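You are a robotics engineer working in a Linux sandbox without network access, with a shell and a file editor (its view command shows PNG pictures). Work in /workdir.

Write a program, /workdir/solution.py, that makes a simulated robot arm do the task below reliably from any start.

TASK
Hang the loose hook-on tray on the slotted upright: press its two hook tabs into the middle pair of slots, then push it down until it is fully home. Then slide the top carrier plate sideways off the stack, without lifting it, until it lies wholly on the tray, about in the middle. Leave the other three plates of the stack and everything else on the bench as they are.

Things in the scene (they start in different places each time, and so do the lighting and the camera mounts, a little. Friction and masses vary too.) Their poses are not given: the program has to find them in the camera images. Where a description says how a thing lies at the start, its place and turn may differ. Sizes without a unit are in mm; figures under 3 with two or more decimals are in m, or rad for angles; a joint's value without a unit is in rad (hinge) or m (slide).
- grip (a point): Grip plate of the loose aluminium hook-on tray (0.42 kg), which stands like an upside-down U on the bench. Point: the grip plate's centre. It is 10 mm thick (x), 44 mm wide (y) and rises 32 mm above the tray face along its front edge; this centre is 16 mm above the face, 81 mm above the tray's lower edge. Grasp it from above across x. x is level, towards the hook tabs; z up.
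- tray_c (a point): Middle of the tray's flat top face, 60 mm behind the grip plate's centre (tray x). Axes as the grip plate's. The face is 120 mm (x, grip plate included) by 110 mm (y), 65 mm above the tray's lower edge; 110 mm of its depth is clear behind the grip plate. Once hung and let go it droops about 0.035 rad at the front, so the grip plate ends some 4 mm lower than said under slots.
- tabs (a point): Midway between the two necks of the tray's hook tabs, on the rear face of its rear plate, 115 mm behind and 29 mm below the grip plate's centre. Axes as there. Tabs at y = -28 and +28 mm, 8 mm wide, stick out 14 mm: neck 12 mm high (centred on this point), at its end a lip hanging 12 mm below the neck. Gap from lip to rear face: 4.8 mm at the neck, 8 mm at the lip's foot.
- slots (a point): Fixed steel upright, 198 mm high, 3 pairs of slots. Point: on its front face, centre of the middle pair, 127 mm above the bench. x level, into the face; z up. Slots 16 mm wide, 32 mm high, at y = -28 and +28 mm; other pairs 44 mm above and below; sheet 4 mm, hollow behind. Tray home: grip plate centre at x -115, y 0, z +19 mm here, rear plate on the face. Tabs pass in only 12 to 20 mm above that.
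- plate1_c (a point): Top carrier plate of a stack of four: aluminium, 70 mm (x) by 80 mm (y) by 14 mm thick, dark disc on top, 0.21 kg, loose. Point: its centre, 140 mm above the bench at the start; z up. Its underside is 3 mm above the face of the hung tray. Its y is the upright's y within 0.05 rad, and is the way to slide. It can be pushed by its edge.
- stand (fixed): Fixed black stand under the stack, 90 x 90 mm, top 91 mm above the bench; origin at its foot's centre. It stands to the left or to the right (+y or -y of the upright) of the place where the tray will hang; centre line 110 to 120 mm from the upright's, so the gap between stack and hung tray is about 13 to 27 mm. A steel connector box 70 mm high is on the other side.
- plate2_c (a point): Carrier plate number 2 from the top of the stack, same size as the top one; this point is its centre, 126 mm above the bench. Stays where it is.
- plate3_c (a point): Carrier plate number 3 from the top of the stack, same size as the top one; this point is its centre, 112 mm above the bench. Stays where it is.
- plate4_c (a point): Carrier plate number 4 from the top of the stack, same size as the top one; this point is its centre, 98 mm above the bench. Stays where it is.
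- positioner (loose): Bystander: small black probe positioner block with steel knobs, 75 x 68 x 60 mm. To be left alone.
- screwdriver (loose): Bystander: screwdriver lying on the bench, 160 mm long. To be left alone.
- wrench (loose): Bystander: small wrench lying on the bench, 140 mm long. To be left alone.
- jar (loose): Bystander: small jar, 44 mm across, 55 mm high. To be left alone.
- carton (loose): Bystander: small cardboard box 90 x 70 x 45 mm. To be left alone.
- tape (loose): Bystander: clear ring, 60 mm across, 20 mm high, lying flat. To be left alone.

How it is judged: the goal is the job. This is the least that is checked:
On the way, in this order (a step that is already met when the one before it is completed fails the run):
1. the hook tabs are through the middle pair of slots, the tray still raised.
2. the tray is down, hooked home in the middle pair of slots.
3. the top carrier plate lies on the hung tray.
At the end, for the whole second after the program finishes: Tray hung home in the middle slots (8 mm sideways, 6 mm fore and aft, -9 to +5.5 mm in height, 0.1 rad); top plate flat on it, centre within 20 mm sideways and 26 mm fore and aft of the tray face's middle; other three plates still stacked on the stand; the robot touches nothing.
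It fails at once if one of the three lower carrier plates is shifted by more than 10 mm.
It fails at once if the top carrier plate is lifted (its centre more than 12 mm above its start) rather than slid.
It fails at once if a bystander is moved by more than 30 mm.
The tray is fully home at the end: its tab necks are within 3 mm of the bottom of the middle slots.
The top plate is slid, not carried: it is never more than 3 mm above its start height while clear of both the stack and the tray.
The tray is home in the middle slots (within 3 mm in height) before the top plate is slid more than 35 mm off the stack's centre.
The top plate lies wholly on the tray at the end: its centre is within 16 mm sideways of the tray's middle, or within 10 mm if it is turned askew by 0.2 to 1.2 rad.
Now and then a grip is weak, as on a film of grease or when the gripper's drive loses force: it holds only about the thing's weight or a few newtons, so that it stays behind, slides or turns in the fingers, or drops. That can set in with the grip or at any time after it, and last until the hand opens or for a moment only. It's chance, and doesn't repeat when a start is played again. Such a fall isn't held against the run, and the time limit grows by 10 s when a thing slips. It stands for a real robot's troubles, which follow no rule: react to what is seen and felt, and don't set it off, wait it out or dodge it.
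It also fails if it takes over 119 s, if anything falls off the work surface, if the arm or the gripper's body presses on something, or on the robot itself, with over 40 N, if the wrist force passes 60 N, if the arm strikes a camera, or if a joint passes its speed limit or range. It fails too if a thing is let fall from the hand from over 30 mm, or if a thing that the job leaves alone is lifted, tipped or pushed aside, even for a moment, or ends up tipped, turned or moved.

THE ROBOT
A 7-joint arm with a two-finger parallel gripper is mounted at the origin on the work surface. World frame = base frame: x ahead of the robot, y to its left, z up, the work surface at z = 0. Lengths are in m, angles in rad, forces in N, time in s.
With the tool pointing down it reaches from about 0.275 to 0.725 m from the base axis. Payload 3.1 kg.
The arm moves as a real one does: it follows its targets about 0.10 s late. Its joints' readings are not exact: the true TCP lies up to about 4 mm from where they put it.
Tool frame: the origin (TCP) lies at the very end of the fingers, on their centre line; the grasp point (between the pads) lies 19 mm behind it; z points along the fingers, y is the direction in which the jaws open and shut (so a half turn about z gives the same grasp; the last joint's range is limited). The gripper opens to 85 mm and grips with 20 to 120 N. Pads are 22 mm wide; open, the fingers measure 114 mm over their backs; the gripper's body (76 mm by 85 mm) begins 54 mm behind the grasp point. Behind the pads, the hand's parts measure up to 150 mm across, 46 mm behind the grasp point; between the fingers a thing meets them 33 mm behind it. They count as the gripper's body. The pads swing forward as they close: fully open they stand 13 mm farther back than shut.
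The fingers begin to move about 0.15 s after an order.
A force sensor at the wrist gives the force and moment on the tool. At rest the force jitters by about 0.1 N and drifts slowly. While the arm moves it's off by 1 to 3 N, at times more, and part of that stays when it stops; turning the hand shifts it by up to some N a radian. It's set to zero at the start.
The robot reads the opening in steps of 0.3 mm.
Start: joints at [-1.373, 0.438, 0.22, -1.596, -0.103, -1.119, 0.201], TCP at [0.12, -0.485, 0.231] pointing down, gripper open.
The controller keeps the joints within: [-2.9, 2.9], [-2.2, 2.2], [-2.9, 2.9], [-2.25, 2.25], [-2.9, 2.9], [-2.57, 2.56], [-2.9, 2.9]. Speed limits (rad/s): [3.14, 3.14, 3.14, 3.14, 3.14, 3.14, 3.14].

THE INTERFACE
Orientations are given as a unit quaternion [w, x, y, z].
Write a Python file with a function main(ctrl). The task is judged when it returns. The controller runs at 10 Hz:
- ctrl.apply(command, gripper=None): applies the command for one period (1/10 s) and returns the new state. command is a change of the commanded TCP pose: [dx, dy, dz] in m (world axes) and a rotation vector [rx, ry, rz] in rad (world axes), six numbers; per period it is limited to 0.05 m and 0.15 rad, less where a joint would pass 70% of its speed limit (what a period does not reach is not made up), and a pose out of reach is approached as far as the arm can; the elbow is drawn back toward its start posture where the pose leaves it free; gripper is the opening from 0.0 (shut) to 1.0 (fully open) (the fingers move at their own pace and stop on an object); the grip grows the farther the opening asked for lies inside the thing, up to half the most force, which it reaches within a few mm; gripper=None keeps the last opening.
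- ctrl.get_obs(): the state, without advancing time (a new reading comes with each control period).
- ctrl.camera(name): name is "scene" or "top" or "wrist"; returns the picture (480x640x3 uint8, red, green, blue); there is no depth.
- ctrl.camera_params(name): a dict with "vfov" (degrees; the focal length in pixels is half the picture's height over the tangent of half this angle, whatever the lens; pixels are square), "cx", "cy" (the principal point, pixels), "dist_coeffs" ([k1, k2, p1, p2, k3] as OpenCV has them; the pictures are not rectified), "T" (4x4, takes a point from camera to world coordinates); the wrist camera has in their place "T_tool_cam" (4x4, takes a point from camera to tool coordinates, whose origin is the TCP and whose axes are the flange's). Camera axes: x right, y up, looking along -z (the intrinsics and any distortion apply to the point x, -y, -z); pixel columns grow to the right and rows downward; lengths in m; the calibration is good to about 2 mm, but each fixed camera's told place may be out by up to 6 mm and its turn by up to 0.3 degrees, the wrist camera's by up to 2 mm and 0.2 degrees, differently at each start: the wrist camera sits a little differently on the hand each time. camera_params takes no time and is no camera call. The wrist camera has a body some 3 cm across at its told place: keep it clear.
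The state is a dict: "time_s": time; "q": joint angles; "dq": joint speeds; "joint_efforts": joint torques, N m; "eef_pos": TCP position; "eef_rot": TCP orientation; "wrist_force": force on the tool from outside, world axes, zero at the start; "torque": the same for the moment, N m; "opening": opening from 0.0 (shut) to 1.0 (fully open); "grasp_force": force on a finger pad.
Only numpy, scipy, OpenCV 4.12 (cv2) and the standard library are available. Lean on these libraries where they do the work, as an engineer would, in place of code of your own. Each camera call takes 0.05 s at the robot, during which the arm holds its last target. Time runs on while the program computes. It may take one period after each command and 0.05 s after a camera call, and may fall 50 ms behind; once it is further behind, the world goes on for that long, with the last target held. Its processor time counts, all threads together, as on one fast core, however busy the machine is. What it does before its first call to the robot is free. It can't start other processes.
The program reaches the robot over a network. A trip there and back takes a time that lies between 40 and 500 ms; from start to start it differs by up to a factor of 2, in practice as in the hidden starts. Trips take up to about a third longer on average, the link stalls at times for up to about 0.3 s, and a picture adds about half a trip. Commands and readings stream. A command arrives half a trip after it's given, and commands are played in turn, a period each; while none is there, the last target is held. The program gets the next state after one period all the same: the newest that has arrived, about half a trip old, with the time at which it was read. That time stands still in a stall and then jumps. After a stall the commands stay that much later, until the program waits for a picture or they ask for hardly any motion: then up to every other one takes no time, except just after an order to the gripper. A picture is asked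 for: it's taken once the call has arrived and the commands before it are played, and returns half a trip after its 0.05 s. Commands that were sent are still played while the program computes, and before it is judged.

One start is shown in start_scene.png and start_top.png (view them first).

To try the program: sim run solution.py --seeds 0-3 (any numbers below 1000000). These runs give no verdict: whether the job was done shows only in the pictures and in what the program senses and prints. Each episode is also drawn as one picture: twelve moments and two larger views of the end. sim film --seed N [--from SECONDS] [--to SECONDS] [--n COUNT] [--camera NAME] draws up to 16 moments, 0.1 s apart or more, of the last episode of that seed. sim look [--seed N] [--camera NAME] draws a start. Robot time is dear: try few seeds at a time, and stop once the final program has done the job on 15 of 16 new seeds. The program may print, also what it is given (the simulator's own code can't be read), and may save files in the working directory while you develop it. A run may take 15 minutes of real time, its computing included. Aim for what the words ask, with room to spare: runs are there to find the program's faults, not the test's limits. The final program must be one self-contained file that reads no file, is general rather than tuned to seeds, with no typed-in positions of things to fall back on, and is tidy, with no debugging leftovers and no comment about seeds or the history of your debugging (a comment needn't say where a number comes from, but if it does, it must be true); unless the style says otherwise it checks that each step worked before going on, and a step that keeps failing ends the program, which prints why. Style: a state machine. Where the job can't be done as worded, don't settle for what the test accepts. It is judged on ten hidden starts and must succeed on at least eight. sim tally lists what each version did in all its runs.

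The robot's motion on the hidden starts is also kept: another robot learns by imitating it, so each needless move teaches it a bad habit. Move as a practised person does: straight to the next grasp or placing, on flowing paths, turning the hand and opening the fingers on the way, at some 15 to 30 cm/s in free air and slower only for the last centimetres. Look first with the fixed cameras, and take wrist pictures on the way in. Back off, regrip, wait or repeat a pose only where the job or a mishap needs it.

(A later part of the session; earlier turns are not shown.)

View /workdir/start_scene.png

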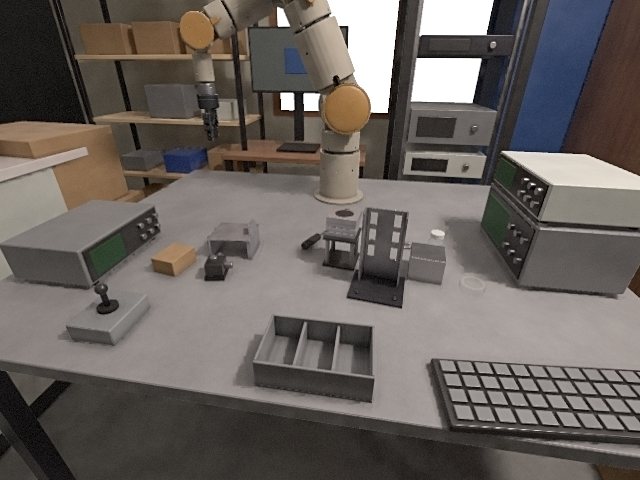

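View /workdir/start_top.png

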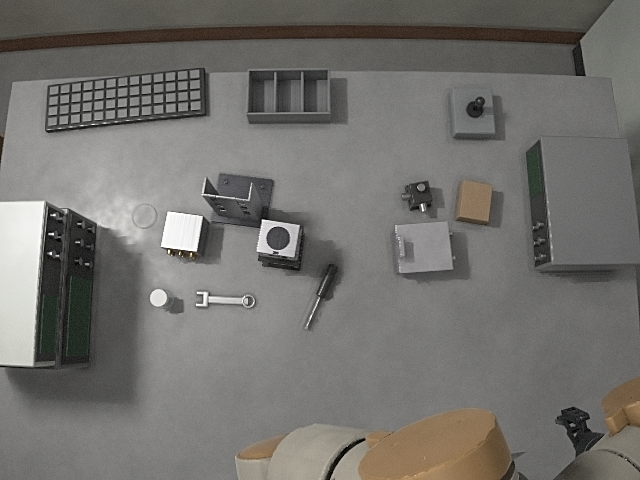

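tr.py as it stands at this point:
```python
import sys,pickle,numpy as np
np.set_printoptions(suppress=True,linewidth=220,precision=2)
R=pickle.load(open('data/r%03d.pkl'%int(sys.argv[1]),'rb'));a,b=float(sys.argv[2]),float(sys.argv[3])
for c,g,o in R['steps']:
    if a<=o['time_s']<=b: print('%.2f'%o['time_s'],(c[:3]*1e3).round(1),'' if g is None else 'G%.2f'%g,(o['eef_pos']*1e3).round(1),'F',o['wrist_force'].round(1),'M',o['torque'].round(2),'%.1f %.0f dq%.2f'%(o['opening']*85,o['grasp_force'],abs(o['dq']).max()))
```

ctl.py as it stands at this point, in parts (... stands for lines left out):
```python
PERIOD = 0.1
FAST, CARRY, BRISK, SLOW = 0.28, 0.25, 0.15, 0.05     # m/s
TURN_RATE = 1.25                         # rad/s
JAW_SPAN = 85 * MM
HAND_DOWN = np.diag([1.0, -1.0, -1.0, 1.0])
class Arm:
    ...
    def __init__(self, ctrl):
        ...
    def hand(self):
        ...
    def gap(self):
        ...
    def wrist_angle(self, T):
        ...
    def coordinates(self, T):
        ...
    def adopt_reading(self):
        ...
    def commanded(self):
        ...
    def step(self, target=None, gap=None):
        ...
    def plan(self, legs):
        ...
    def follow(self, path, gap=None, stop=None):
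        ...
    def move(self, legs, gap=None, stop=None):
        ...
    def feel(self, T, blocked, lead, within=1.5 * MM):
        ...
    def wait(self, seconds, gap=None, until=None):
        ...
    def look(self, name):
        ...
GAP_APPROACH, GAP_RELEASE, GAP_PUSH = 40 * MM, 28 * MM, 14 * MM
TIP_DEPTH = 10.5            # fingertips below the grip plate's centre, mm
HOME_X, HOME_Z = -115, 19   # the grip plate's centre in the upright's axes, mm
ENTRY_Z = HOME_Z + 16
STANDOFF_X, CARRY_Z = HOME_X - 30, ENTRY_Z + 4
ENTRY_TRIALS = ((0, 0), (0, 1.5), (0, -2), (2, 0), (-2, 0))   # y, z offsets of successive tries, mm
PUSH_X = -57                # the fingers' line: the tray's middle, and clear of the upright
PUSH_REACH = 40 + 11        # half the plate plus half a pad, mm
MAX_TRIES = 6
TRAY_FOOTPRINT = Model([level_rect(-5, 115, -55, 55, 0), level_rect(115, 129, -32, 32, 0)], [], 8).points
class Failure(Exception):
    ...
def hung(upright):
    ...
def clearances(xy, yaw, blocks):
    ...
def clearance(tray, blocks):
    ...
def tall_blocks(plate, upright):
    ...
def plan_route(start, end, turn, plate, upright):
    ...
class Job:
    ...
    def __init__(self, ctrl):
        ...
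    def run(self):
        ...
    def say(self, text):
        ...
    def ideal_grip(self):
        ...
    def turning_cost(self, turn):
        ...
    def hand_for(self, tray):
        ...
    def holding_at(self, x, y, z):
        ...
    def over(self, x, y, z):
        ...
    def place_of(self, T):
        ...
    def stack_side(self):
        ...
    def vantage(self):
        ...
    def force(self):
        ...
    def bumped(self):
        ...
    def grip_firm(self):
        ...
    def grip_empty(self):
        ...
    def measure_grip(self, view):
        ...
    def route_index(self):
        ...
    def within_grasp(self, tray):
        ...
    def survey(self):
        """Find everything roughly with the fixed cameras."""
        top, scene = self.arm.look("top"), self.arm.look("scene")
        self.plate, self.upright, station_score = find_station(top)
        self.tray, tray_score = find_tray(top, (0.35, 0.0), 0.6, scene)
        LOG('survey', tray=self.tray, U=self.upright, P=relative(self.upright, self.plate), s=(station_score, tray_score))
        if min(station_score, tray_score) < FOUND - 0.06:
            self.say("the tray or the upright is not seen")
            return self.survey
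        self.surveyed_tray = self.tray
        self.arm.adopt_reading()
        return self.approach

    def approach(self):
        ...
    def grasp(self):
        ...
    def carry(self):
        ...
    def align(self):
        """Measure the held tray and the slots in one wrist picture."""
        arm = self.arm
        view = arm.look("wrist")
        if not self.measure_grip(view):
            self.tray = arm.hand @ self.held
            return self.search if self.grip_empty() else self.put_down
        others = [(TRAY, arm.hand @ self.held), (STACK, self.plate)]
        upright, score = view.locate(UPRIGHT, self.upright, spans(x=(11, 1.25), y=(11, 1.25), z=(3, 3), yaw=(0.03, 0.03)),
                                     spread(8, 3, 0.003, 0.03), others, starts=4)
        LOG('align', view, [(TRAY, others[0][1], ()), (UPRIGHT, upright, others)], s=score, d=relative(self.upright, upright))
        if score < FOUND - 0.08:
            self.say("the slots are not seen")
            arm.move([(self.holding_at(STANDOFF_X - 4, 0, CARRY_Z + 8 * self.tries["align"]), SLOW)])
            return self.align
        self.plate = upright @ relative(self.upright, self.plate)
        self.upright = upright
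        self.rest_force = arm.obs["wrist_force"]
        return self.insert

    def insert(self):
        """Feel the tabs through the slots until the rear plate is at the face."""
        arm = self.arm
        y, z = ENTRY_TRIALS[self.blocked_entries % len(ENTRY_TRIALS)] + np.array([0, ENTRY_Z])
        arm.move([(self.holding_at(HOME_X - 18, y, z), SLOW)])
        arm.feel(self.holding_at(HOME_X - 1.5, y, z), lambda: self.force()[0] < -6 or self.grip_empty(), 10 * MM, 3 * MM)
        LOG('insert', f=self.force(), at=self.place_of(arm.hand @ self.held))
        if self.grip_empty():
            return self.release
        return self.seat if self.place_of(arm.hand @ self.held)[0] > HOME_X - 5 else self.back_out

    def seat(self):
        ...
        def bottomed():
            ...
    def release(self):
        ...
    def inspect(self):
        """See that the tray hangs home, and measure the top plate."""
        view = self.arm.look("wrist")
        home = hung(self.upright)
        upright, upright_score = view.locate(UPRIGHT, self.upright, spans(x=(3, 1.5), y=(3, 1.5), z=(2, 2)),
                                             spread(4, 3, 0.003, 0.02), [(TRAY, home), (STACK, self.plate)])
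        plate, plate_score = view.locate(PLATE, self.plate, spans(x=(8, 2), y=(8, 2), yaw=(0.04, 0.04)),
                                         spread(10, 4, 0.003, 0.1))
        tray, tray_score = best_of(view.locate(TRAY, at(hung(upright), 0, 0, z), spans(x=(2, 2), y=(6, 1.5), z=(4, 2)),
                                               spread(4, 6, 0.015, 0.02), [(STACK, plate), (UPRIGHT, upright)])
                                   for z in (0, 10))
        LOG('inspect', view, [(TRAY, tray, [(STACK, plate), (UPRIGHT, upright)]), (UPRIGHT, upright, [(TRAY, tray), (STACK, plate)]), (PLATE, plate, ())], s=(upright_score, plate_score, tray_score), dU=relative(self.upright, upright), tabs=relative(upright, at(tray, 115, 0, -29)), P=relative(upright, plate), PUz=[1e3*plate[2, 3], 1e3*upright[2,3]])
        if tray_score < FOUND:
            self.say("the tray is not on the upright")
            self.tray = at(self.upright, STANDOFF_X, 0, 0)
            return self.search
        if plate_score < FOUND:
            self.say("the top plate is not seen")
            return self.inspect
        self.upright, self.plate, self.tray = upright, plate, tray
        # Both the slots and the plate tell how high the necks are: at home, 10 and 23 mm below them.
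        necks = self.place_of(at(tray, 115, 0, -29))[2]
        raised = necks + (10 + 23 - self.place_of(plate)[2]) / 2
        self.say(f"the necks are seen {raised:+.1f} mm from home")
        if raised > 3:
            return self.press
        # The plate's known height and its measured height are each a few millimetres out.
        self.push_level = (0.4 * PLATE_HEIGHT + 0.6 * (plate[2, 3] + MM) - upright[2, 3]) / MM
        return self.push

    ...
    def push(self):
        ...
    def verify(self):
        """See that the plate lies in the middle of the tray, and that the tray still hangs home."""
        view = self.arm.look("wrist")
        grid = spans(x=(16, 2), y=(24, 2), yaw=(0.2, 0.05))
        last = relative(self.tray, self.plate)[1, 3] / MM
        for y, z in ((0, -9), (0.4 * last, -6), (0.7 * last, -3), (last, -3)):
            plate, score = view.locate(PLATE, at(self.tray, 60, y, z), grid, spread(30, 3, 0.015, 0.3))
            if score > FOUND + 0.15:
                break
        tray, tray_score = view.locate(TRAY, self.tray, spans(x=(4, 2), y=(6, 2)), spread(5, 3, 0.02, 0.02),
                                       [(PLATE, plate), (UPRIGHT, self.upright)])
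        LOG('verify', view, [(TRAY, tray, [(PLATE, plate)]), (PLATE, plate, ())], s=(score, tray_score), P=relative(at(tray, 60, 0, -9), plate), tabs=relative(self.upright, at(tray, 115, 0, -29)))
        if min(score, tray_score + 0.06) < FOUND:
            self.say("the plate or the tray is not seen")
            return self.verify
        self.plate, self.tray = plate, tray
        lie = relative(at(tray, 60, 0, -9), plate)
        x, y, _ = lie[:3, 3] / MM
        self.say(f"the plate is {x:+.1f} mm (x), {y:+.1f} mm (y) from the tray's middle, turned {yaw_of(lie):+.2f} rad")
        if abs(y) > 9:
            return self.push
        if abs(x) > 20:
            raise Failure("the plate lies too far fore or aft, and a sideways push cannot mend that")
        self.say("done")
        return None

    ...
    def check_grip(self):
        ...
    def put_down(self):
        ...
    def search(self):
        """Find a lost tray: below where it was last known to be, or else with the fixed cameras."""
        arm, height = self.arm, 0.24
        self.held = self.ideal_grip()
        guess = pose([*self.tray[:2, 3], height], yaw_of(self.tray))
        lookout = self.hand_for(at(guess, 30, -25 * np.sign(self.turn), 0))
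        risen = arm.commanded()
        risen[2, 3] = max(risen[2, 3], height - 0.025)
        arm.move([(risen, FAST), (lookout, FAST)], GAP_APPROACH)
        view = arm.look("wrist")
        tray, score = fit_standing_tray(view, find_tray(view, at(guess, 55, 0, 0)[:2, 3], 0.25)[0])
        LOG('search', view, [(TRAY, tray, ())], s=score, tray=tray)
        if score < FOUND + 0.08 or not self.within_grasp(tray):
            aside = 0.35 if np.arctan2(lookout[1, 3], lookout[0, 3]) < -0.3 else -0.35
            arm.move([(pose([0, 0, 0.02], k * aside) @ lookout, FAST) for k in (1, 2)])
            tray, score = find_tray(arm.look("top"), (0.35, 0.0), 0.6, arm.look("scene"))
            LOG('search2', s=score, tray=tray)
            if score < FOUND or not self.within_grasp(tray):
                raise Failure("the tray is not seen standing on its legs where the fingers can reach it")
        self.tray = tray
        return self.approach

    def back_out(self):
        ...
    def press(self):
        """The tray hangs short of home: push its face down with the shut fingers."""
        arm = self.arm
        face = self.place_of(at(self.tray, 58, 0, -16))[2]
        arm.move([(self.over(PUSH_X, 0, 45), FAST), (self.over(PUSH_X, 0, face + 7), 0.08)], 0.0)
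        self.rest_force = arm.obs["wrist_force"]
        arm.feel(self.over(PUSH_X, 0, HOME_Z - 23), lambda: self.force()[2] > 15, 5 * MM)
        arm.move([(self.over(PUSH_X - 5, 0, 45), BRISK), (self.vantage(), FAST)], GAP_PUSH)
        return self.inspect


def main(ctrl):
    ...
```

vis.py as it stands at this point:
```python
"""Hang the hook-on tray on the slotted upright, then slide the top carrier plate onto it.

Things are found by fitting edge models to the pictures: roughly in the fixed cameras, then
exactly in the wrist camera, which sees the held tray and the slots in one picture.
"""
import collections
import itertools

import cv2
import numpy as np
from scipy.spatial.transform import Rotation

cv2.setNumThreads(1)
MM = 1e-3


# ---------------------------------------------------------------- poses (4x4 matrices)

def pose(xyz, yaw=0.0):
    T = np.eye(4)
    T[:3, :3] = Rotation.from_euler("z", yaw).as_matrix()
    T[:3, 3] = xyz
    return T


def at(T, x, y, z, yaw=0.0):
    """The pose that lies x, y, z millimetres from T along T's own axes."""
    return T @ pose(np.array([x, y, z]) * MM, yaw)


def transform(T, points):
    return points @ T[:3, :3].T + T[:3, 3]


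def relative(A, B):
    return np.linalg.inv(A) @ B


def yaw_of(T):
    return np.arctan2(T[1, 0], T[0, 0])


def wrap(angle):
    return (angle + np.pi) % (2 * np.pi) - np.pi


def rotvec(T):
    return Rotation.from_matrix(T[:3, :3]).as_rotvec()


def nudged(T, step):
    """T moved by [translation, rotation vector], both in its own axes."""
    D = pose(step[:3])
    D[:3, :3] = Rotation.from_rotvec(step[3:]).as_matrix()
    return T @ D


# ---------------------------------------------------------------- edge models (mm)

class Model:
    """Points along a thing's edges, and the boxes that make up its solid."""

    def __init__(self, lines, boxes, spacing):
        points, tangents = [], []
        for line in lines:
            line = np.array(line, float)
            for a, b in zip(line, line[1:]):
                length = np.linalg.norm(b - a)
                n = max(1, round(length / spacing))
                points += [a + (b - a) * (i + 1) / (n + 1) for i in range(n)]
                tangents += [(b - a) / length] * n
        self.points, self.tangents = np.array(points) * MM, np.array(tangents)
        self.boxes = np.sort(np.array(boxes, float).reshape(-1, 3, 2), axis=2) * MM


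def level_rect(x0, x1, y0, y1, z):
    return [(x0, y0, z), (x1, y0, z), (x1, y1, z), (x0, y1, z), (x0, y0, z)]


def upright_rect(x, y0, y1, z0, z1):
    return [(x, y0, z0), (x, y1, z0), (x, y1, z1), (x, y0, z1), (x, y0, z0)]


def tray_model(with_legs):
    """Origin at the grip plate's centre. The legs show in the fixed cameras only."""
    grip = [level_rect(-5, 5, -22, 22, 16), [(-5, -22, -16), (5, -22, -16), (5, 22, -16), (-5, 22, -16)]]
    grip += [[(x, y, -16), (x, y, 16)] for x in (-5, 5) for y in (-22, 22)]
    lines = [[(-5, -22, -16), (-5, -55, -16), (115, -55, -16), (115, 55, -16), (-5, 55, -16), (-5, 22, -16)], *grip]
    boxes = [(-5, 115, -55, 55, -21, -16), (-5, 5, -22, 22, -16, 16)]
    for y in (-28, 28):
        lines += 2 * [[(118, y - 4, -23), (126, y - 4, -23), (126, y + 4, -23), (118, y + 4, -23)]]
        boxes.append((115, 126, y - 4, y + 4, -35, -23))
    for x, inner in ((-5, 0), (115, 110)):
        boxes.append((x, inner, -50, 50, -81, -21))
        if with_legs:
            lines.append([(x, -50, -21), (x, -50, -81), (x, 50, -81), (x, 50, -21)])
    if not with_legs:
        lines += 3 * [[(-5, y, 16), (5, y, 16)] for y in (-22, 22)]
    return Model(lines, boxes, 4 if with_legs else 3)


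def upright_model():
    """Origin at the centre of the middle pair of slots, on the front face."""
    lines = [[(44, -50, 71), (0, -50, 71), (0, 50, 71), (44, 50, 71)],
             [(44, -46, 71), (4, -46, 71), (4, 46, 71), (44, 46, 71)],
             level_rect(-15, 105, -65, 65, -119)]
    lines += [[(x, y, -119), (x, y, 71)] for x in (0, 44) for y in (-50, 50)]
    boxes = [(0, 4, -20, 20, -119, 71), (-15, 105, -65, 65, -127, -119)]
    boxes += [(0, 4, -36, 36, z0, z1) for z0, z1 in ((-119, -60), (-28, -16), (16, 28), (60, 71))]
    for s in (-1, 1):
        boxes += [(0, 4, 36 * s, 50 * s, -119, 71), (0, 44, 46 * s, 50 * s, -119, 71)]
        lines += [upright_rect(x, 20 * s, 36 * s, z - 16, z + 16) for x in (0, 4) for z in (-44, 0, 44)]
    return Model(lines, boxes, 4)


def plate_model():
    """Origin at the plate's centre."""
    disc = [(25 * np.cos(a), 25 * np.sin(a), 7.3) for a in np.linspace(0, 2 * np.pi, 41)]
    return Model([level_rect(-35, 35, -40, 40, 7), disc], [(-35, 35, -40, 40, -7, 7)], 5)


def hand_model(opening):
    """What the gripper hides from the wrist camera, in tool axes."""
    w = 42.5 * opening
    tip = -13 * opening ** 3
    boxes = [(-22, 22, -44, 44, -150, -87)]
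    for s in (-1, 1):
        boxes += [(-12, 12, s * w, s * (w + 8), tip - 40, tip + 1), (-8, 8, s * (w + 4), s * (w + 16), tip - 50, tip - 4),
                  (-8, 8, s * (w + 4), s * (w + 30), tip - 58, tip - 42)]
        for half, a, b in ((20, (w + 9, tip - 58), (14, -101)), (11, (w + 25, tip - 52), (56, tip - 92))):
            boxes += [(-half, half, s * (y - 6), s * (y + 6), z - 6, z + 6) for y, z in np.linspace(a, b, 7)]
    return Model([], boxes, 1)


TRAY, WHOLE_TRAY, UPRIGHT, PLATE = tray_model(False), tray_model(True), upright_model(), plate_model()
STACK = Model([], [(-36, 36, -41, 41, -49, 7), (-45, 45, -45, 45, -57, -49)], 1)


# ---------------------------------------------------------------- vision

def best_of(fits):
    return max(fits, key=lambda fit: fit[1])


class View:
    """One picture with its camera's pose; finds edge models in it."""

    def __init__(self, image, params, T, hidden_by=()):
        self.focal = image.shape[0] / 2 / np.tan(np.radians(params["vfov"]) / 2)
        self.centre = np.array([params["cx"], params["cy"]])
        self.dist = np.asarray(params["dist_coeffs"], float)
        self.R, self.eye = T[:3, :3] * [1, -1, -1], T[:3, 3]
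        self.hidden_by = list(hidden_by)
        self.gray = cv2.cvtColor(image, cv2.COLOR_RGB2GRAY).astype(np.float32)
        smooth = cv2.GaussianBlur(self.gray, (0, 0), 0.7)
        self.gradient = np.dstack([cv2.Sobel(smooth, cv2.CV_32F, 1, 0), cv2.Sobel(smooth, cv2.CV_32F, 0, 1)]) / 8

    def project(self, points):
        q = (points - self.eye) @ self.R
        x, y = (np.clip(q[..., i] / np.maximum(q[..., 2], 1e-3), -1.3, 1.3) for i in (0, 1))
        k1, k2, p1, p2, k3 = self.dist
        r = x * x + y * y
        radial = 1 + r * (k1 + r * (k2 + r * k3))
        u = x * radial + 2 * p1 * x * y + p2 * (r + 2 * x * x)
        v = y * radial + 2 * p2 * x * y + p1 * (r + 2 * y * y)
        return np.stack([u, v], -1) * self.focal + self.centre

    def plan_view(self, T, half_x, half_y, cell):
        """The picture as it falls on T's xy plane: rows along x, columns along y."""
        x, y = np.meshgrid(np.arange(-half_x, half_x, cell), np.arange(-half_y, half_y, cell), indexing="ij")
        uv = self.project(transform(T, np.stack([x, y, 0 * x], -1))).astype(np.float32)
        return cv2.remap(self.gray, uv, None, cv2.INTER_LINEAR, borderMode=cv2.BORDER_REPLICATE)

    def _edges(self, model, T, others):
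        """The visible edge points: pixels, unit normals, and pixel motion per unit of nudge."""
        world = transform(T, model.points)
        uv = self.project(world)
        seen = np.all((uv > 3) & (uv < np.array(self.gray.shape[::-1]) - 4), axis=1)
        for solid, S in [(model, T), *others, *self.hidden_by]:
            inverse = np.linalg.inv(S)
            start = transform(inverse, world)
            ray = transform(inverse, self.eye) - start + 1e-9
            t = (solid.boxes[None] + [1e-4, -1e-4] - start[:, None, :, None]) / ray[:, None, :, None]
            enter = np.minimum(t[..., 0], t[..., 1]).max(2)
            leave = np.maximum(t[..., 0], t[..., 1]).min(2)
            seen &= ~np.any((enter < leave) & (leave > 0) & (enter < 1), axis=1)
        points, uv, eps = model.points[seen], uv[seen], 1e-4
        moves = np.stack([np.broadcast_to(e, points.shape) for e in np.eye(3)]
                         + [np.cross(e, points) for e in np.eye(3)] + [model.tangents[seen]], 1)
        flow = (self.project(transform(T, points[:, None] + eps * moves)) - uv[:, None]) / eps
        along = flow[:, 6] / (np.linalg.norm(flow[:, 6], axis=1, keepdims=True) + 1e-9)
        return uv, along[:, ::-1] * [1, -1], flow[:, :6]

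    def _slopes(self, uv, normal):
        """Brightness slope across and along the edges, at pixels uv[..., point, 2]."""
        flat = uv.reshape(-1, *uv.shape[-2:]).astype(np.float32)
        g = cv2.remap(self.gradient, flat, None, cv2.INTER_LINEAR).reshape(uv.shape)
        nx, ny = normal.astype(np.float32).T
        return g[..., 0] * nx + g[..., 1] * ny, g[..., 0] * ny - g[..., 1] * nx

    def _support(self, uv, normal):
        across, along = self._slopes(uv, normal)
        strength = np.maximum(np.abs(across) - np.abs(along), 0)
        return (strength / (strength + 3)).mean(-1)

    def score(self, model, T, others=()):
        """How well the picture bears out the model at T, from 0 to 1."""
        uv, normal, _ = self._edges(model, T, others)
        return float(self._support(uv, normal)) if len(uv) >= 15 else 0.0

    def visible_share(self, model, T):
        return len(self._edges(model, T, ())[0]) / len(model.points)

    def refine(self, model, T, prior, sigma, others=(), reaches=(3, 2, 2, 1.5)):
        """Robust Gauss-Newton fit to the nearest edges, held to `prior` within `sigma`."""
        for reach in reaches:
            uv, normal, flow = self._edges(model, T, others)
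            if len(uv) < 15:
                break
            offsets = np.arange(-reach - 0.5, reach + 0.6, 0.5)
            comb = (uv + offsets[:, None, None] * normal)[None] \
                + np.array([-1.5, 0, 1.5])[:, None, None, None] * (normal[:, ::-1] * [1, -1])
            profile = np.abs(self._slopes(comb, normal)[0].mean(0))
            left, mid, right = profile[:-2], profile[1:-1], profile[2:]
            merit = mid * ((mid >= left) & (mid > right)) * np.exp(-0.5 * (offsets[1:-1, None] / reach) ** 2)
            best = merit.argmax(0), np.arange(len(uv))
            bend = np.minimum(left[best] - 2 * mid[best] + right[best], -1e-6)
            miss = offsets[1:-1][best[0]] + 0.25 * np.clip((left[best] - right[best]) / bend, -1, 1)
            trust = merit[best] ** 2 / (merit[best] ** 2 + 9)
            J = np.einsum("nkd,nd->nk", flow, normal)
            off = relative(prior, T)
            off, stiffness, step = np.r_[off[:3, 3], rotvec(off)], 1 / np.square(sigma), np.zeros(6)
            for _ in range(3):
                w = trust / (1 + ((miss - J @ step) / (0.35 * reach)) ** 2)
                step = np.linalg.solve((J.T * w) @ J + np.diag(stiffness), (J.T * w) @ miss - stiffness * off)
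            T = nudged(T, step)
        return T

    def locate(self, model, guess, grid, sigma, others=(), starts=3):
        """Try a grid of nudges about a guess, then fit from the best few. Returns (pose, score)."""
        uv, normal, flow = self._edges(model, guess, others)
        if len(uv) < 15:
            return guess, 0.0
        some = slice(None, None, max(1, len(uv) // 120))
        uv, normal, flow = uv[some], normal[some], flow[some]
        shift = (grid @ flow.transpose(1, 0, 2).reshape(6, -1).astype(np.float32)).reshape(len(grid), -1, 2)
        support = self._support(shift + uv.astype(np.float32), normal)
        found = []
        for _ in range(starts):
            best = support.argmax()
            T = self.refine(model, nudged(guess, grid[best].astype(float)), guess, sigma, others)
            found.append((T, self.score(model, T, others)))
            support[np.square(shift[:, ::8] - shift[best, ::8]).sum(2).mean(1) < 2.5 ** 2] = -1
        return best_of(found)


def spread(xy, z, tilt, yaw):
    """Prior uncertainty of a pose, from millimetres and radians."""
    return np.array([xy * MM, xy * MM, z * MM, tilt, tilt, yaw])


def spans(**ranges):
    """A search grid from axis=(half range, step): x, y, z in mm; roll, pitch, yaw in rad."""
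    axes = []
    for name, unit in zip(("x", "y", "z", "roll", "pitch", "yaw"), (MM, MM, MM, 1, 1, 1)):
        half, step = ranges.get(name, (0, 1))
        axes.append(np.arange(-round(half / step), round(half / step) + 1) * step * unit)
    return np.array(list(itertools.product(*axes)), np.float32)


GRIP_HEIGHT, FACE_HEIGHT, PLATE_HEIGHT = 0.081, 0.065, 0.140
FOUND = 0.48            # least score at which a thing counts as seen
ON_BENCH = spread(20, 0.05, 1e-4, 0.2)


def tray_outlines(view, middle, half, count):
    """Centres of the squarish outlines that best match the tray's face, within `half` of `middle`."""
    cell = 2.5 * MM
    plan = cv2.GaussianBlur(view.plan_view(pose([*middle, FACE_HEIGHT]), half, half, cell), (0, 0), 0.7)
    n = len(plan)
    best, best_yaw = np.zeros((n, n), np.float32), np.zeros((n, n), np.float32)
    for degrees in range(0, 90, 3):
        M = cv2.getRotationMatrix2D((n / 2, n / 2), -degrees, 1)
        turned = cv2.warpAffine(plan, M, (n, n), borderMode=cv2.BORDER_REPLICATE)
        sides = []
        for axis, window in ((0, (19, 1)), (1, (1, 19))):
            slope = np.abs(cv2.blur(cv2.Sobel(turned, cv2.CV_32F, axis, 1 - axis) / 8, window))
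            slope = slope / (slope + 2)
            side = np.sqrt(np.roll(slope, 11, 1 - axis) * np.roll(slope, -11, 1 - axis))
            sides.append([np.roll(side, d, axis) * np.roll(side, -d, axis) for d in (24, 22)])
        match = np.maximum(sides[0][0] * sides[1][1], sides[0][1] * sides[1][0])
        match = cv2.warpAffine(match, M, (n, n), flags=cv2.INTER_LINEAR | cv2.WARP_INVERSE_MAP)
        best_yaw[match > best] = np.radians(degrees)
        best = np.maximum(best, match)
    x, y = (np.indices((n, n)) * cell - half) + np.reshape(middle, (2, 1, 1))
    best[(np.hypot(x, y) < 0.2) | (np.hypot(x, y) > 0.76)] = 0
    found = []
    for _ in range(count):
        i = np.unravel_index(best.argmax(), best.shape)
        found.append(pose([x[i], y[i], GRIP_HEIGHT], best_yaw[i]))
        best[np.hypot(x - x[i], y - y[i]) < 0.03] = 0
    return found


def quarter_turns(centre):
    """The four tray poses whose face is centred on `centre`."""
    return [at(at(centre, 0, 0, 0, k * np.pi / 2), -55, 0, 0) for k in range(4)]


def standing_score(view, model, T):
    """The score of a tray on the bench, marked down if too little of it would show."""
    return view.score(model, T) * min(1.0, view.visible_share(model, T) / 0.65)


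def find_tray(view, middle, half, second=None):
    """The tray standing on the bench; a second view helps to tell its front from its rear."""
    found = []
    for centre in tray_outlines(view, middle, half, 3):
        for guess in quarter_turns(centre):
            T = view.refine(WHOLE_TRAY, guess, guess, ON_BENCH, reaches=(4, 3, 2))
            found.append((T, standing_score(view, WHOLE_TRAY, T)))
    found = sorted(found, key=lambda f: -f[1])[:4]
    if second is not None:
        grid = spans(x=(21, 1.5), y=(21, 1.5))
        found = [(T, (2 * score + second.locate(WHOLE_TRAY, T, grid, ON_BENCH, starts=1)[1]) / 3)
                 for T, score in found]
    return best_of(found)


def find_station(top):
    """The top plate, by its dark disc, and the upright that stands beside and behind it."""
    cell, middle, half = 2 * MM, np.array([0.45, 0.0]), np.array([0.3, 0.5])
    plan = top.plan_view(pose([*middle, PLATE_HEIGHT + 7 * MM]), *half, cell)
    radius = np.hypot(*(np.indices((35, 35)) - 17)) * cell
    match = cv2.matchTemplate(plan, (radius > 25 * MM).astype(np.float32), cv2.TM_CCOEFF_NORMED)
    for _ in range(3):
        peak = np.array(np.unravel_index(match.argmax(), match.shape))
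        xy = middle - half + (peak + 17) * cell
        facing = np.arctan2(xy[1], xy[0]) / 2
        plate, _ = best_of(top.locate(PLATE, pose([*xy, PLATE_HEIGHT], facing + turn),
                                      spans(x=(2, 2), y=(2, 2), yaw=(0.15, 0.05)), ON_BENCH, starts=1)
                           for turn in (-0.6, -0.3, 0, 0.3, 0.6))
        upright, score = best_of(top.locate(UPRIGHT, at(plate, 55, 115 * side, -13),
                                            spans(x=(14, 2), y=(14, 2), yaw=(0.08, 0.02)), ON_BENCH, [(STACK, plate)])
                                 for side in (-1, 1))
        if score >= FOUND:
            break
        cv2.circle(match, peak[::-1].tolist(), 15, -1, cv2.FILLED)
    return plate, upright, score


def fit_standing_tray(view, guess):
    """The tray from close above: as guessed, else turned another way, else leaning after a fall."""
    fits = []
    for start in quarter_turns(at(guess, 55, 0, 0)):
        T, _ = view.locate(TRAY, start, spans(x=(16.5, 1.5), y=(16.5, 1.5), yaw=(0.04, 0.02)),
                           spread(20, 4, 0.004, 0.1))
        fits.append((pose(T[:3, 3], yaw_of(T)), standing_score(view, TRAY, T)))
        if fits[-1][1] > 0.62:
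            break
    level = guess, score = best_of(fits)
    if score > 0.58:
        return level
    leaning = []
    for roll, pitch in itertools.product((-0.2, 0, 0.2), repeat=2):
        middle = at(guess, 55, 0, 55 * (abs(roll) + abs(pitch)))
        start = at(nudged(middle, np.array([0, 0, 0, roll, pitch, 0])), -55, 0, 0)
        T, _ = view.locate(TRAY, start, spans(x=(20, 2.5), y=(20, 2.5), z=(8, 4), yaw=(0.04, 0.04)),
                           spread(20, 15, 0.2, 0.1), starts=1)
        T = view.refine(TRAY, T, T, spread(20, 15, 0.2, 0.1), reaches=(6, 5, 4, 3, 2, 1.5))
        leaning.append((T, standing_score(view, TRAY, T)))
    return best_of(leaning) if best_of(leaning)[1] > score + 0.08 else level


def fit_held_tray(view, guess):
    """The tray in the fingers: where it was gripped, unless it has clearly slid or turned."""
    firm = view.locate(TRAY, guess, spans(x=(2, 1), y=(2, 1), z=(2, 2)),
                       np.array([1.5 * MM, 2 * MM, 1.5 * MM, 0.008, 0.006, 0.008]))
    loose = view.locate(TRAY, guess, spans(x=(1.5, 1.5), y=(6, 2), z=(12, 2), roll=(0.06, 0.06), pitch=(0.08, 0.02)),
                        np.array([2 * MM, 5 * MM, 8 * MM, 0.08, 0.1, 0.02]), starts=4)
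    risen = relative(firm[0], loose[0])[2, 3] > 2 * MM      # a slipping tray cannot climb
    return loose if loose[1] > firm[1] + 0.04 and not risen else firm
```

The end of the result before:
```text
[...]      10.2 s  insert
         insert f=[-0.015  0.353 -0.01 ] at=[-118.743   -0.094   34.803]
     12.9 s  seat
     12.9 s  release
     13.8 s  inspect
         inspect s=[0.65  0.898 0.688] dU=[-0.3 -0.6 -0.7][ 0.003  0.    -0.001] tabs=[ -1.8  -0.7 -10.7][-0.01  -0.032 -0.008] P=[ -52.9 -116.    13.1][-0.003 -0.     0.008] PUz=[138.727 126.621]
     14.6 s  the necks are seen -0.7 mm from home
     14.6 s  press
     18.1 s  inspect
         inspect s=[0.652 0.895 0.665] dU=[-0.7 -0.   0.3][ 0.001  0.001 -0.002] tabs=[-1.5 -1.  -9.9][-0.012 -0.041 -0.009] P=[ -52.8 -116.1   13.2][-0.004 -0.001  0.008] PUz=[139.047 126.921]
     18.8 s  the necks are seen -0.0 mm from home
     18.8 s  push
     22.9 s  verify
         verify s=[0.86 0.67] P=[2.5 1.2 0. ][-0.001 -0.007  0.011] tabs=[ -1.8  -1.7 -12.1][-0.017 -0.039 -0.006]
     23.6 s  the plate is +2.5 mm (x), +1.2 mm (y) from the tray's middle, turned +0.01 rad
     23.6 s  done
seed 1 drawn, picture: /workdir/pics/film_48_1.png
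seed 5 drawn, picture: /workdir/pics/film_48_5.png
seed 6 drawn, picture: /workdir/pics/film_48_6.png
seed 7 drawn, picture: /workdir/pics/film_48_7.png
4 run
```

```bash
cd /workdir; python3 tr.py 7 14.6 18.2 | cut -c1-110
```

```text
14.93 [ 3.3 -1.1 -3. ] G0.00 [478.8 257.2 192.4] F [-0.3 -0.1 -0.3] M [-0.    0.01 -0.  ] 28.0 0 dq0.00
15.03 [ 7.1 -2.4 -7.7]  [478.8 257.2 192.4] F [-0.3 -0.2 -0.3] M [-0.    0.01  0.01] 28.0 0 dq0.00
15.12 [  7.6  -2.5 -10.6]  [478.9 257.2 192.4] F [-0.1 -0.2 -0.3] M [0.02 0.01 0.01] 28.0 0 dq0.00
15.22 [  4.2  -1.4 -10.2]  [478.9 257.2 192.4] F [-0.2 -0.3 -0.1] M [-0.    0.05  0.01] 28.0 0 dq0.01
15.32 [ 0.4 -0.1 -8.2]  [480.8 256.2 190.5] F [-0.1 -0.3  0.6] M [ 0.01  0.06 -0.01] 26.5 0 dq0.10
15.43 [-0.   0.1 -7.8]  [486.7 253.6 183.9] F [ 0.   0.4 -0.2] M [ 0.03 -0.02 -0.01] 12.2 0 dq0.20
15.53 [-0.   0.1 -6.2]  [494.5 251.3 174. ] F [-0.7  0.2  0. ] M [ 0.04 -0.01  0.  ] 0.0 0 dq0.23
15.62 [-0.   0.  -3.5]  [499.5 249.  163.7] F [ 0.2 -1.2 -0.7] M [-0.06 -0.   -0.01] 0.0 0 dq0.19
15.72 [-0.   0.  -1.1]  [502.9 250.3 156.1] F [ 0.8 -0.5 -0.8] M [-0.02 -0.03  0.01] 0.0 0 dq0.20
15.82 [-0.   0.  -1.1]  [503.6 251.8 149.2] F [ 0.1  0.5 -0.1] M [0.05 0.   0.  ] 0.0 0 dq0.18
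15.93 [-0.   0.  -0.9]  [502.8 249.4 141.3] F [-0.6  0.1 -0.5] M [-0.01  0.01  0.  ] 0.0 0 dq0.13
16.02 [-0.   0.  -0.7]  [502.8 248.1 136.8] F [-0.4 -0.4  0.1] M [-0.03 -0.   -0.01] 0.0 0 dq0.08
16.12 [-0.   0.  -0.5]  [502.4 248.9 134.7] F [-0.4  0.1 -0.2] M [0.   0.03 0.01] 0.0 0 dq0.03
16.23 [-0.   0.  -0.4]  [502.3 249.7 133.9] F [-0.3 -0.1 -0.3] M [ 0.    0.01 -0.01] 0.0 0 dq0.03
16.31 [-0.   0.  -0.4]  [502.1 249.9 133.1] F [-0.1 -0.  -0.1] M [-0.    0.01 -0.  ] 0.0 0 dq0.02
16.42 [-0.   0.  -0.5]  [501.8 249.9 132.1] F [-0.2 -0.1  0.1] M [ 0.01 -0.01 -0.  ] 0.0 0 dq0.02
16.51 [-0.   0.  -0.6]  [501.7 250.  131.4] F [-0.1  0.1  0.2] M [ 0. -0. -0.] 0.0 0 dq0.01
16.62 [-0.   0.  -0.6]  [501.7 249.9 130.8] F [-0.4 -0.1 -0.1] M [-0.  0. -0.] 0.0 0 dq0.01
16.73 [-0.   0.  -0.6]  [501.7 249.9 130.4] F [-0.1  0.   0. ] M [ 0.  0. -0.] 0.0 0 dq0.01
16.82 [-0.   0.  -0.6]  [501.7 249.9 130. ] F [ 0.1 -0.2 -0.1] M [0.   0.   0.01] 0.0 0 dq0.01
16.92 [-0.   0.  -0.5]  [501.6 249.9 129.4] F [-0.4 -0.1 -0.1] M [-0.    0.02  0.  ] 0.0 0 dq0.01
17.01 [-0.   0.  -0.5]  [501.6 249.9 128.8] F [ 0.1 -0.3  0.2] M [-0.    0.02 -0.  ] 0.0 0 dq0.01
17.12 [-0.   0.  -0.6]  [501.6 249.9 128.5] F [-2.3 -0.2  7.4] M [-0.03  0.47  0.  ] -0.0 4 dq0.01
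17.23 [-0.   0.  -0.5]  [501.6 249.9 128.4] F [-4.6 -0.1 12.8] M [-0.03  0.85  0.01] -0.0 6 dq0.00
17.32 [-0.   0.  -0.4]  [501.6 249.9 128.2] F [-5.8 -0.6 17.2] M [-0.03  1.22  0.  ] -0.0 9 dq0.00
17.43 [-0.3 -0.   2.5] G0.16 [501.6 249.9 128.1] F [-7.9 -0.4 22.7] M [-0.03  1.64 -0.  ] -0.0 12 dq0.00
17.52 [-0.8 -0.   7.5]  [501.5 249.9 128. ] F [-9.8 -0.5 27.1] M [-0.04  2.02 -0.01] -0.0 14 dq0.00
17.61 [-1.3 -0.  12.4]  [501.5 249.9 127.9] F [-11.4  -0.2  32.2] M [-0.05  2.35  0.  ] -0.0 16 dq0.00
17.72 [-3.9  0.9 15.7]  [501.5 249.9 127.8] F [-13.   -0.4  36.7] M [-0.03  2.73 -0.01] -0.0 19 dq0.00
17.82 [-6.3  2.  14.5]  [501.5 249.9 127.8] F [-12.9  -0.3  36.7] M [-0.02  2.73  0.01] -0.0 19 dq0.00
17.93 [-6.1  2.1  9.9]  [496.4 250.2 128.3] F [-27.7   8.5  29.9] M [1.71 5.79 0.03] 11.7 16 dq0.16
18.02 [-3.3  1.2  4.1]  [498.2 245.5 134.6] F [ 1.3 -4.  -0.3] M [-0.29 -0.06  0.01] 14.0 0 dq0.27
18.12 [-0.4  0.1  0.4]  [494.7 247.9 148. ] F [-1.5  0.9 -1.5] M [0.09 0.11 0.  ] 14.0 0 dq0.33
```

```bash
cd /workdir; python3 - <<'E'
s=open('ctl.py').read()
s=s.replace("self.force()[2] > 15, 5 * MM)","self.force()[2] > 6, 4 * MM)")
s=s.replace("arm.move([(self.over(PUSH_X - 5, 0, 45), BRISK), (self.vantage(), FAST)], GAP_PUSH)","arm.step(arm.coordinates(arm.hand))\n        arm.move([(self.over(PUSH_X, 0, 45), BRISK), (self.vantage(), FAST)])")
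s=s.replace("See that the plate lies in the middle of the tray, and that the tray still hangs home.","See that the tray is still in place and that the plate lies in its middle.")
s=s.replace('''        upright, upright_score = view.locate(UPRIGHT, self.upright, spans(x=(3, 1.5), y=(3, 1.5), z=(2, 2)),
                                             spread(''','''        upright, _ = view.locate(UPRIGHT, self.upright, spans(x=(3, 1.5), y=(3, 1.5), z=(2, 2)),
                                 spread(''').replace("s=(upright_score, plate_score","s=(_, plate_score")
s=s.replace("find_tray(top, (0.35, 0.0), 0.6, scene)","find_tray(top, *WORKSPACE, scene)").replace('find_tray(arm.look("top"), (0.35, 0.0), 0.6, arm.look("scene"))','find_tray(arm.look("top"), *WORKSPACE, arm.look("scene"))')
s=s.replace('''        upright, score = view.locate(UPRIGHT, self.upright, spans(x=(11, 1.25), y=(11, 1.25), z=(3, 3), yaw=(0.03, 0.03)),
                                     spread(8, 3, 0.003, 0.03), others, starts=4)''','''        grid = spans(x=(11, 1.25), y=(11, 1.25), z=(3, 3), yaw=(0.03, 0.03))
        upright, score = view.locate(UPRIGHT, self.upright, grid, spread(8, 3, 0.003, 0.03), others, starts=4)''')
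s=s.replace('''lambda: self.force()[0] < -6 or self.grip_empty(), 10 * MM, 3 * MM)''','''lambda: self.force()[0] < -6 or self.grip_empty(),
                 10 * MM, 3 * MM)''')
s=s.replace('''            arm.move([(self.holding_at(STANDOFF_X - 4, 0, CARRY_Z + 8 * self.tries["align"]), SLOW)])''','''            arm.move([(pose([0, 0, 8 * MM]) @ arm.hand, SLOW)])''')
open('ctl.py','w').write(s)
s=open('vis.py').read()
s=s.replace("ON_BENCH = spread","WORKSPACE = (0.35, 0.0), 0.6    # centre and half side of a square that holds all the arm reaches in front\nON_BENCH = spread")
s=s.replace('''    cell, middle, half = 2 * MM, np.array([0.45, 0.0]), np.array([0.3, 0.5])
    plan = top.plan_view(pose([*middle, PLATE_HEIGHT + 7 * MM]), *half, cell)''','''    cell, middle, half = 2 * MM, np.array([0.45, 0.0]), np.array([0.3, 0.5])     # the reachable part of the bench
    plan = top.plan_view(pose([*middle, PLATE_HEIGHT + 7 * MM]), *half, cell)''')
s=s.replace("    level = guess, score = best_of(fits)\n","    level = best_of(fits)\n    guess, score = level\n")
s=s.replace('''        boxes += [(-12, 12, s * w, s * (w + 8), tip - 40, tip + 1), (-8''','''        boxes += [(-12, 12, s * w, s * (w + 8), tip - 40, tip + 1),
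                  (-8''')
open('vis.py','w').write(s)
E
cat > build.sh <<'E'
cat vis.py ctl.py | grep -v '^ *LOG(' > solution.py
E
bash build.sh; python3 -c "import solution"; grep -n LOG solution.py; awk 'length>120{print FILENAME": "FNR}' solution.py; wc -l solution.py; sed -n '/^def spread/,/^# .* the job/p' solution.py
```

```bash
cd /workdir; sim run solution.py --seeds 100-107 > fin1.txt; grep -v ' s  \(survey\|approach\|grasp\|carry\|align\|insert\|seat\|release\|inspect\|push\|verify\)$' fin1.txt | grep -v 'printed:'; grep -c ' s  approach$' fin1.txt;  grep -c ' s  align$' fin1.txt
```

```text
solution.py: 934
953 solution.py
def spread(xy, z, tilt, yaw):
    """Prior uncertainty of a pose, from millimetres and radians."""
    return np.array([xy * MM, xy * MM, z * MM, tilt, tilt, yaw])


def spans(**ranges):
    """A search grid from axis=(half range, step): x, y, z in mm; roll, pitch, yaw in rad."""
    axes = []
    for name, unit in zip(("x", "y", "z", "roll", "pitch", "yaw"), (MM, MM, MM, 1, 1, 1)):
        half, step = ranges.get(name, (0, 1))
        axes.append(np.arange(-round(half / step), round(half / step) + 1) * step * unit)
    return np.array(list(itertools.product(*axes)), np.float32)


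GRIP_HEIGHT, FACE_HEIGHT, PLATE_HEIGHT = 0.081, 0.065, 0.140
FOUND = 0.48            # least score at which a thing counts as seen
WORKSPACE = (0.35, 0.0), 0.6    # centre and half side of a square that holds all the arm reaches in front
ON_BENCH = spread(20, 0.05, 1e-4, 0.2)


def tray_outlines(view, middle, half, count):
    """Centres of the squarish outlines that best match the tray's face, within `half` of `middle`."""
    cell = 2.5 * MM
    plan = cv2.GaussianBlur(view.plan_view(pose([*middle, FACE_HEIGHT]), half, half, cell), (0, 0), 0.7)
    n = len(plan)
    best, best_yaw = np.zeros((n, n), np.float32), np.zeros((n, n), np.float32)
    for degrees in range(0, 90, 3):
        M = cv2.getRotationMatrix2D((n / 2, n / 2), -degrees, 1)
        turned = cv2.warpAffine(plan, M, (n, n), borderMode=cv2.BORDER_REPLICATE)
        sides = []
        for axis, window in ((0, (19, 1)), (1, (1, 19))):
            slope = np.abs(cv2.blur(cv2.Sobel(turned, cv2.CV_32F, axis, 1 - axis) / 8, window))
            slope = slope / (slope + 2)
            side = np.sqrt(np.roll(slope, 11, 1 - axis) * np.roll(slope, -11, 1 - axis))
            sides.append([np.roll(side, d, axis) * np.roll(side, -d, axis) for d in (24, 22)])
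        match = np.maximum(sides[0][0] * sides[1][1], sides[0][1] * sides[1][0])
        match = cv2.warpAffine(match, M, (n, n), flags=cv2.INTER_LINEAR | cv2.WARP_INVERSE_MAP)
        best_yaw[match > best] = np.radians(degrees)
        best = np.maximum(best, match)
    x, y = (np.indices((n, n)) * cell - half) + np.reshape(middle, (2, 1, 1))
    best[(np.hypot(x, y) < 0.2) | (np.hypot(x, y) > 0.76)] = 0
    found = []
    for _ in range(count):
        i = np.unravel_index(best.argmax(), best.shape)
        found.append(pose([x[i], y[i], GRIP_HEIGHT], best_yaw[i]))
        best[np.hypot(x - x[i], y - y[i]) < 0.03] = 0
    return found


def quarter_turns(centre):
    """The four tray poses whose face is centred on `centre`."""
    return [at(at(centre, 0, 0, 0, k * np.pi / 2), -55, 0, 0) for k in range(4)]


def standing_score(view, model, T):
    """The score of a tray on the bench, marked down if too little of it would show."""
    return view.score(model, T) * min(1.0, view.visible_share(model, T) / 0.65)


def find_tray(view, middle, half, second=None):
    """The tray standing on the bench; a second view helps to tell its front from its rear."""
    found = []
    for centre in tray_outlines(view, middle, half, 3):
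        for guess in quarter_turns(centre):
            T = view.refine(WHOLE_TRAY, guess, guess, ON_BENCH, reaches=(4, 3, 2))
            found.append((T, standing_score(view, WHOLE_TRAY, T)))
    found = sorted(found, key=lambda f: -f[1])[:4]
    if second is not None:
        grid = spans(x=(21, 1.5), y=(21, 1.5))
        found = [(T, (2 * score + second.locate(WHOLE_TRAY, T, grid, ON_BENCH, starts=1)[1]) / 3)
                 for T, score in found]
    return best_of(found)


def find_station(top):
    """The top plate, by its dark disc, and the upright that stands beside and behind it."""
    cell, middle, half = 2 * MM, np.array([0.45, 0.0]), np.array([0.3, 0.5])     # the reachable part of the bench
    plan = top.plan_view(pose([*middle, PLATE_HEIGHT + 7 * MM]), *half, cell)
    radius = np.hypot(*(np.indices((35, 35)) - 17)) * cell
    match = cv2.matchTemplate(plan, (radius > 25 * MM).astype(np.float32), cv2.TM_CCOEFF_NORMED)
    for _ in range(3):
        peak = np.array(np.unravel_index(match.argmax(), match.shape))
        xy = middle - half + (peak + 17) * cell
        facing = np.arctan2(xy[1], xy[0]) / 2
        plate, _ = best_of(top.locate(PLATE, pose([*xy, PLATE_HEIGHT], facing + turn),
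                                      spans(x=(2, 2), y=(2, 2), yaw=(0.15, 0.05)), ON_BENCH, starts=1)
                           for turn in (-0.6, -0.3, 0, 0.3, 0.6))
        upright, score = best_of(top.locate(UPRIGHT, at(plate, 55, 115 * side, -13),
                                            spans(x=(14, 2), y=(14, 2), yaw=(0.08, 0.02)), ON_BENCH, [(STACK, plate)])
                                 for side in (-1, 1))
        if score >= FOUND:
            break
        cv2.circle(match, peak[::-1].tolist(), 15, -1, cv2.FILLED)
    return plate, upright, score


def fit_standing_tray(view, guess):
    """The tray from close above: as guessed, else turned another way, else leaning after a fall."""
    fits = []
    for start in quarter_turns(at(guess, 55, 0, 0)):
        T, _ = view.locate(TRAY, start, spans(x=(16.5, 1.5), y=(16.5, 1.5), yaw=(0.04, 0.02)),
                           spread(20, 4, 0.004, 0.1))
        fits.append((pose(T[:3, 3], yaw_of(T)), standing_score(view, TRAY, T)))
        if fits[-1][1] > 0.62:
            break
    level = best_of(fits)
    guess, score = level
    if score > 0.58:
        return level
    leaning = []
    for roll, pitch in itertools.product((-0.2, 0, 0.2), repeat=2):
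        middle = at(guess, 55, 0, 55 * (abs(roll) + abs(pitch)))
        start = at(nudged(middle, np.array([0, 0, 0, roll, pitch, 0])), -55, 0, 0)
        T, _ = view.locate(TRAY, start, spans(x=(20, 2.5), y=(20, 2.5), z=(8, 4), yaw=(0.04, 0.04)),
                           spread(20, 15, 0.2, 0.1), starts=1)
        T = view.refine(TRAY, T, T, spread(20, 15, 0.2, 0.1), reaches=(6, 5, 4, 3, 2, 1.5))
        leaning.append((T, standing_score(view, TRAY, T)))
    return best_of(leaning) if best_of(leaning)[1] > score + 0.08 else level


def fit_held_tray(view, guess):
    """The tray in the fingers: where it was gripped, unless it has clearly slid or turned."""
    firm = view.locate(TRAY, guess, spans(x=(2, 1), y=(2, 1), z=(2, 2)),
                       np.array([1.5 * MM, 2 * MM, 1.5 * MM, 0.008, 0.006, 0.008]))
    loose = view.locate(TRAY, guess, spans(x=(1.5, 1.5), y=(6, 2), z=(12, 2), roll=(0.06, 0.06), pitch=(0.08, 0.02)),
                        np.array([2 * MM, 5 * MM, 8 * MM, 0.08, 0.1, 0.02]), starts=4)
    risen = relative(firm[0], loose[0])[2, 3] > 2 * MM      # a slipping tray cannot climb
    return loose if loose[1] > firm[1] + 0.04 and not risen else firm


# ---------------------------------------------------------------- arm

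PERIOD = 0.1
FAST, CARRY, BRISK, SLOW = 0.28, 0.25, 0.15, 0.05     # m/s
TURN_RATE = 1.25                         # rad/s
JAW_SPAN = 85 * MM
HAND_DOWN = np.diag([1.0, -1.0, -1.0, 1.0])


class Arm:
    """Smooth Cartesian moves. A target is [x, y, z, yaw, tilt about x, tilt about y]."""

    def __init__(self, ctrl):
        self.ctrl = ctrl
        self.obs = ctrl.get_obs()
        x, y, _ = self.obs["eef_pos"]
        self.wrist_zero = self.obs["q"][6] + yaw_of(self.hand) - np.arctan2(y, x)
        self.target = self.coordinates(self.hand)

    @property
    def hand(self):
        T = pose(self.obs["eef_pos"])
        T[:3, :3] = Rotation.from_quat(np.roll(self.obs["eef_rot"], -1)).as_matrix()
        return T

    @property
    def gap(self):
        return self.obs["opening"] * JAW_SPAN

    def wrist_angle(self, T):
        """Roughly where the last joint stands with the hand at T."""
        return wrap(self.wrist_zero + np.arctan2(T[1, 3], T[0, 3]) - yaw_of(T))

    def coordinates(self, T):
        """T as a target, its yaw unwrapped so that the last joint stays within its range."""
        yaw = self.wrist_zero + np.arctan2(T[1, 3], T[0, 3]) - self.wrist_angle(T)
        return np.r_[T[:3, 3], yaw, rotvec(T @ HAND_DOWN @ pose([0, 0, 0], -yaw))[:2]]

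    def adopt_reading(self):
        """With the arm at rest in free air, count further moves from where it is read to be."""
        self.target = self.coordinates(self.hand)

    def commanded(self):
        """The current target as a pose, without its tilt."""
        return pose(self.target[:3], self.target[3]) @ HAND_DOWN

    def step(self, target=None, gap=None):
        target = self.target if target is None else target
        before, after = (Rotation.from_rotvec([*t[4:], 0]) * Rotation.from_euler("z", t[3])
                         for t in (self.target, target))
        command = np.r_[target[:3] - self.target[:3], (after * before.inv()).as_rotvec()]
        self.obs = self.ctrl.apply(command, None if gap is None else gap / JAW_SPAN)
        self.target = target

    def plan(self, legs):
        """One target a period through (pose, speed) legs, with the corners rounded."""
        knots, times = [self.target], [0.0]
        for T, speed in legs:
            knots.append(self.coordinates(T))
            change = knots[-1] - knots[-2]
            times.append(times[-1] + max(np.linalg.norm(change[:3]) / speed,
                                         np.linalg.norm(change[3:]) / TURN_RATE, 1e-3))
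        kernel = np.array([1, 2, 2, 1]) / 6
        clock = np.arange(-2, np.ceil(times[-1] / PERIOD) + 4) * PERIOD
        return np.stack([np.convolve(np.interp(clock, times, k), kernel, "valid") for k in np.transpose(knots)], 1)

    def follow(self, path, gap=None, stop=None):
        """Play a path; returns False if stop() cut it short."""
        for target in path:
            self.step(target, gap)
            gap = None
            if stop and stop():
                return False
        return True

    def move(self, legs, gap=None, stop=None):
        return self.follow(self.plan(legs), gap, stop)

    def feel(self, T, blocked, lead, within=1.5 * MM):
        """Go straight to T, slowing down as the command gets `lead` ahead of the last reading, so
        that late readings cannot build up force. True once read to be `within` of T, False if blocked."""
        start, end = self.target, self.coordinates(T)
        length = max(np.linalg.norm(end[:3] - start[:3]), 1e-6)
        way = (end[:3] - start[:3]) / length
        done, idle = 0.0, 0
        while not blocked() and idle < 15:
            reached = np.clip((self.obs["eef_pos"] - start[:3]) @ way, 0, done)
            if done >= length and reached > length - within:
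                return True
            advance = max(0.22 * (reached + lead - done), 0)
            idle = idle + 1 if min(advance, length - done) < 0.05 * MM else 0
            done = min(done + advance, length)
            self.step(start + (end - start) * done / length)
        return False

    def wait(self, seconds, gap=None, until=None):
        self.follow([self.target] * round(seconds / PERIOD), gap, until)

    def look(self, name):
        """A picture. A wrist picture is taken at rest, and paired with the reading there."""
        params = self.ctrl.camera_params(name)
        if name == "wrist":
            self.step()
        image = self.ctrl.camera(name)
        self.obs = self.ctrl.get_obs()
        if name != "wrist":
            return View(image, params, params["T"])
        for _ in range(8):
            if np.abs(self.obs["dq"]).max() < 0.03 and np.linalg.norm(self.obs["eef_pos"] - self.target[:3]) < 4 * MM:
                break
            self.step()
        self.adopt_reading()
        return View(image, params, self.hand @ params["T_tool_cam"], [(hand_model(self.obs["opening"]), self.hand)])


# ---------------------------------------------------------------- the job
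```

```text
seed 100: ran (22.85 s, 1.06 s of it while the program computed)
  peaks (forces smoothed over 0.04 s; joint_speed as a share of its limit): {'wrist_N': 14.4, 'joint_speed': 0.21}
     16.5 s  the necks are seen -0.6 mm from home
     21.3 s  the plate is +2.4 mm (x), -4.4 mm (y) from the tray's middle, turned -0.00 rad
     21.3 s  done
seed 101: ran (23.9 s, 1.02 s of it while the program computed)
  peaks (forces smoothed over 0.04 s; joint_speed as a share of its limit): {'wrist_N': 18.48, 'joint_speed': 0.45}
     17.4 s  the necks are seen -0.7 mm from home
     22.4 s  the plate is +0.8 mm (x), +3.5 mm (y) from the tray's middle, turned +0.00 rad
     22.4 s  done
seed 102: ran (25.13 s, 1.17 s of it while the program computed)
  peaks (forces smoothed over 0.04 s; joint_speed as a share of its limit): {'wrist_N': 20.72, 'joint_speed': 0.49}
     18.4 s  the necks are seen -1.3 mm from home
     23.5 s  the plate is +0.5 mm (x), +2.1 mm (y) from the tray's middle, turned +0.01 rad
     23.5 s  done
seed 103: ran (26.83 s, 1.03 s of it while the program computed)
  peaks (forces smoothed over 0.04 s; joint_speed as a share of its limit): {'wrist_N': 9.09, 'joint_speed': 0.32}
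     20.2 s  the necks are seen -1.1 mm from home
     25.2 s  the plate is +0.5 mm (x), -5.5 mm (y) from the tray's middle, turned -0.00 rad
     25.2 s  done
seed 104: ran (24.76 s, 1.27 s of it while the program computed)
  peaks (forces smoothed over 0.04 s; joint_speed as a share of its limit): {'wrist_N': 22.66, 'joint_speed': 0.37}
      6.4 s  check_grip
     18.8 s  the necks are seen +0.1 mm from home
     23.2 s  the plate is +0.8 mm (x), +3.0 mm (y) from the tray's middle, turned +0.00 rad
     23.2 s  done
seed 105: ran (25.35 s, 1.15 s of it while the program computed)
  peaks (forces smoothed over 0.04 s; joint_speed as a share of its limit): {'wrist_N': 18.29, 'joint_speed': 0.48}
     19.0 s  the necks are seen -0.6 mm from home
     23.7 s  the plate is -0.3 mm (x), -0.3 mm (y) from the tray's middle, turned +0.00 rad
     23.7 s  done
seed 106: ran (25.38 s, 1.02 s of it while the program computed)
  peaks (forces smoothed over 0.04 s; joint_speed as a share of its limit): {'wrist_N': 17.92, 'joint_speed': 0.48}
     19.5 s  the necks are seen +0.8 mm from home
     23.8 s  the plate is +0.7 mm (x), +3.7 mm (y) from the tray's middle, turned -0.00 rad
     23.8 s  done
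seed 107: ran (25.74 s, 1.02 s of it while the program computed)
  peaks (forces smoothed over 0.04 s; joint_speed as a share of its limit): {'wrist_N': 12.01, 'joint_speed': 0.35}
     19.6 s  the necks are seen +0.8 mm from home
     24.1 s  the plate is +0.3 mm (x), -2.2 mm (y) from the tray's middle, turned +0.01 rad
     24.1 s  done
seed 100 drawn, picture: /workdir/pics/film_56_100.png
seed 101 drawn, picture: /workdir/pics/film_56_101.png
seed 102 drawn, picture: /workdir/pics/film_56_102.png
seed 103 drawn, picture: /workdir/pics/film_56_103.png
seed 104 drawn, picture: /workdir/pics/film_56_104.png
seed 105 drawn, picture: /workdir/pics/film_56_105.png
seed 106 drawn, picture: /workdir/pics/film_56_106.png
seed 107 drawn, picture: /workdir/pics/film_56_107.png
8 run
8
8
```

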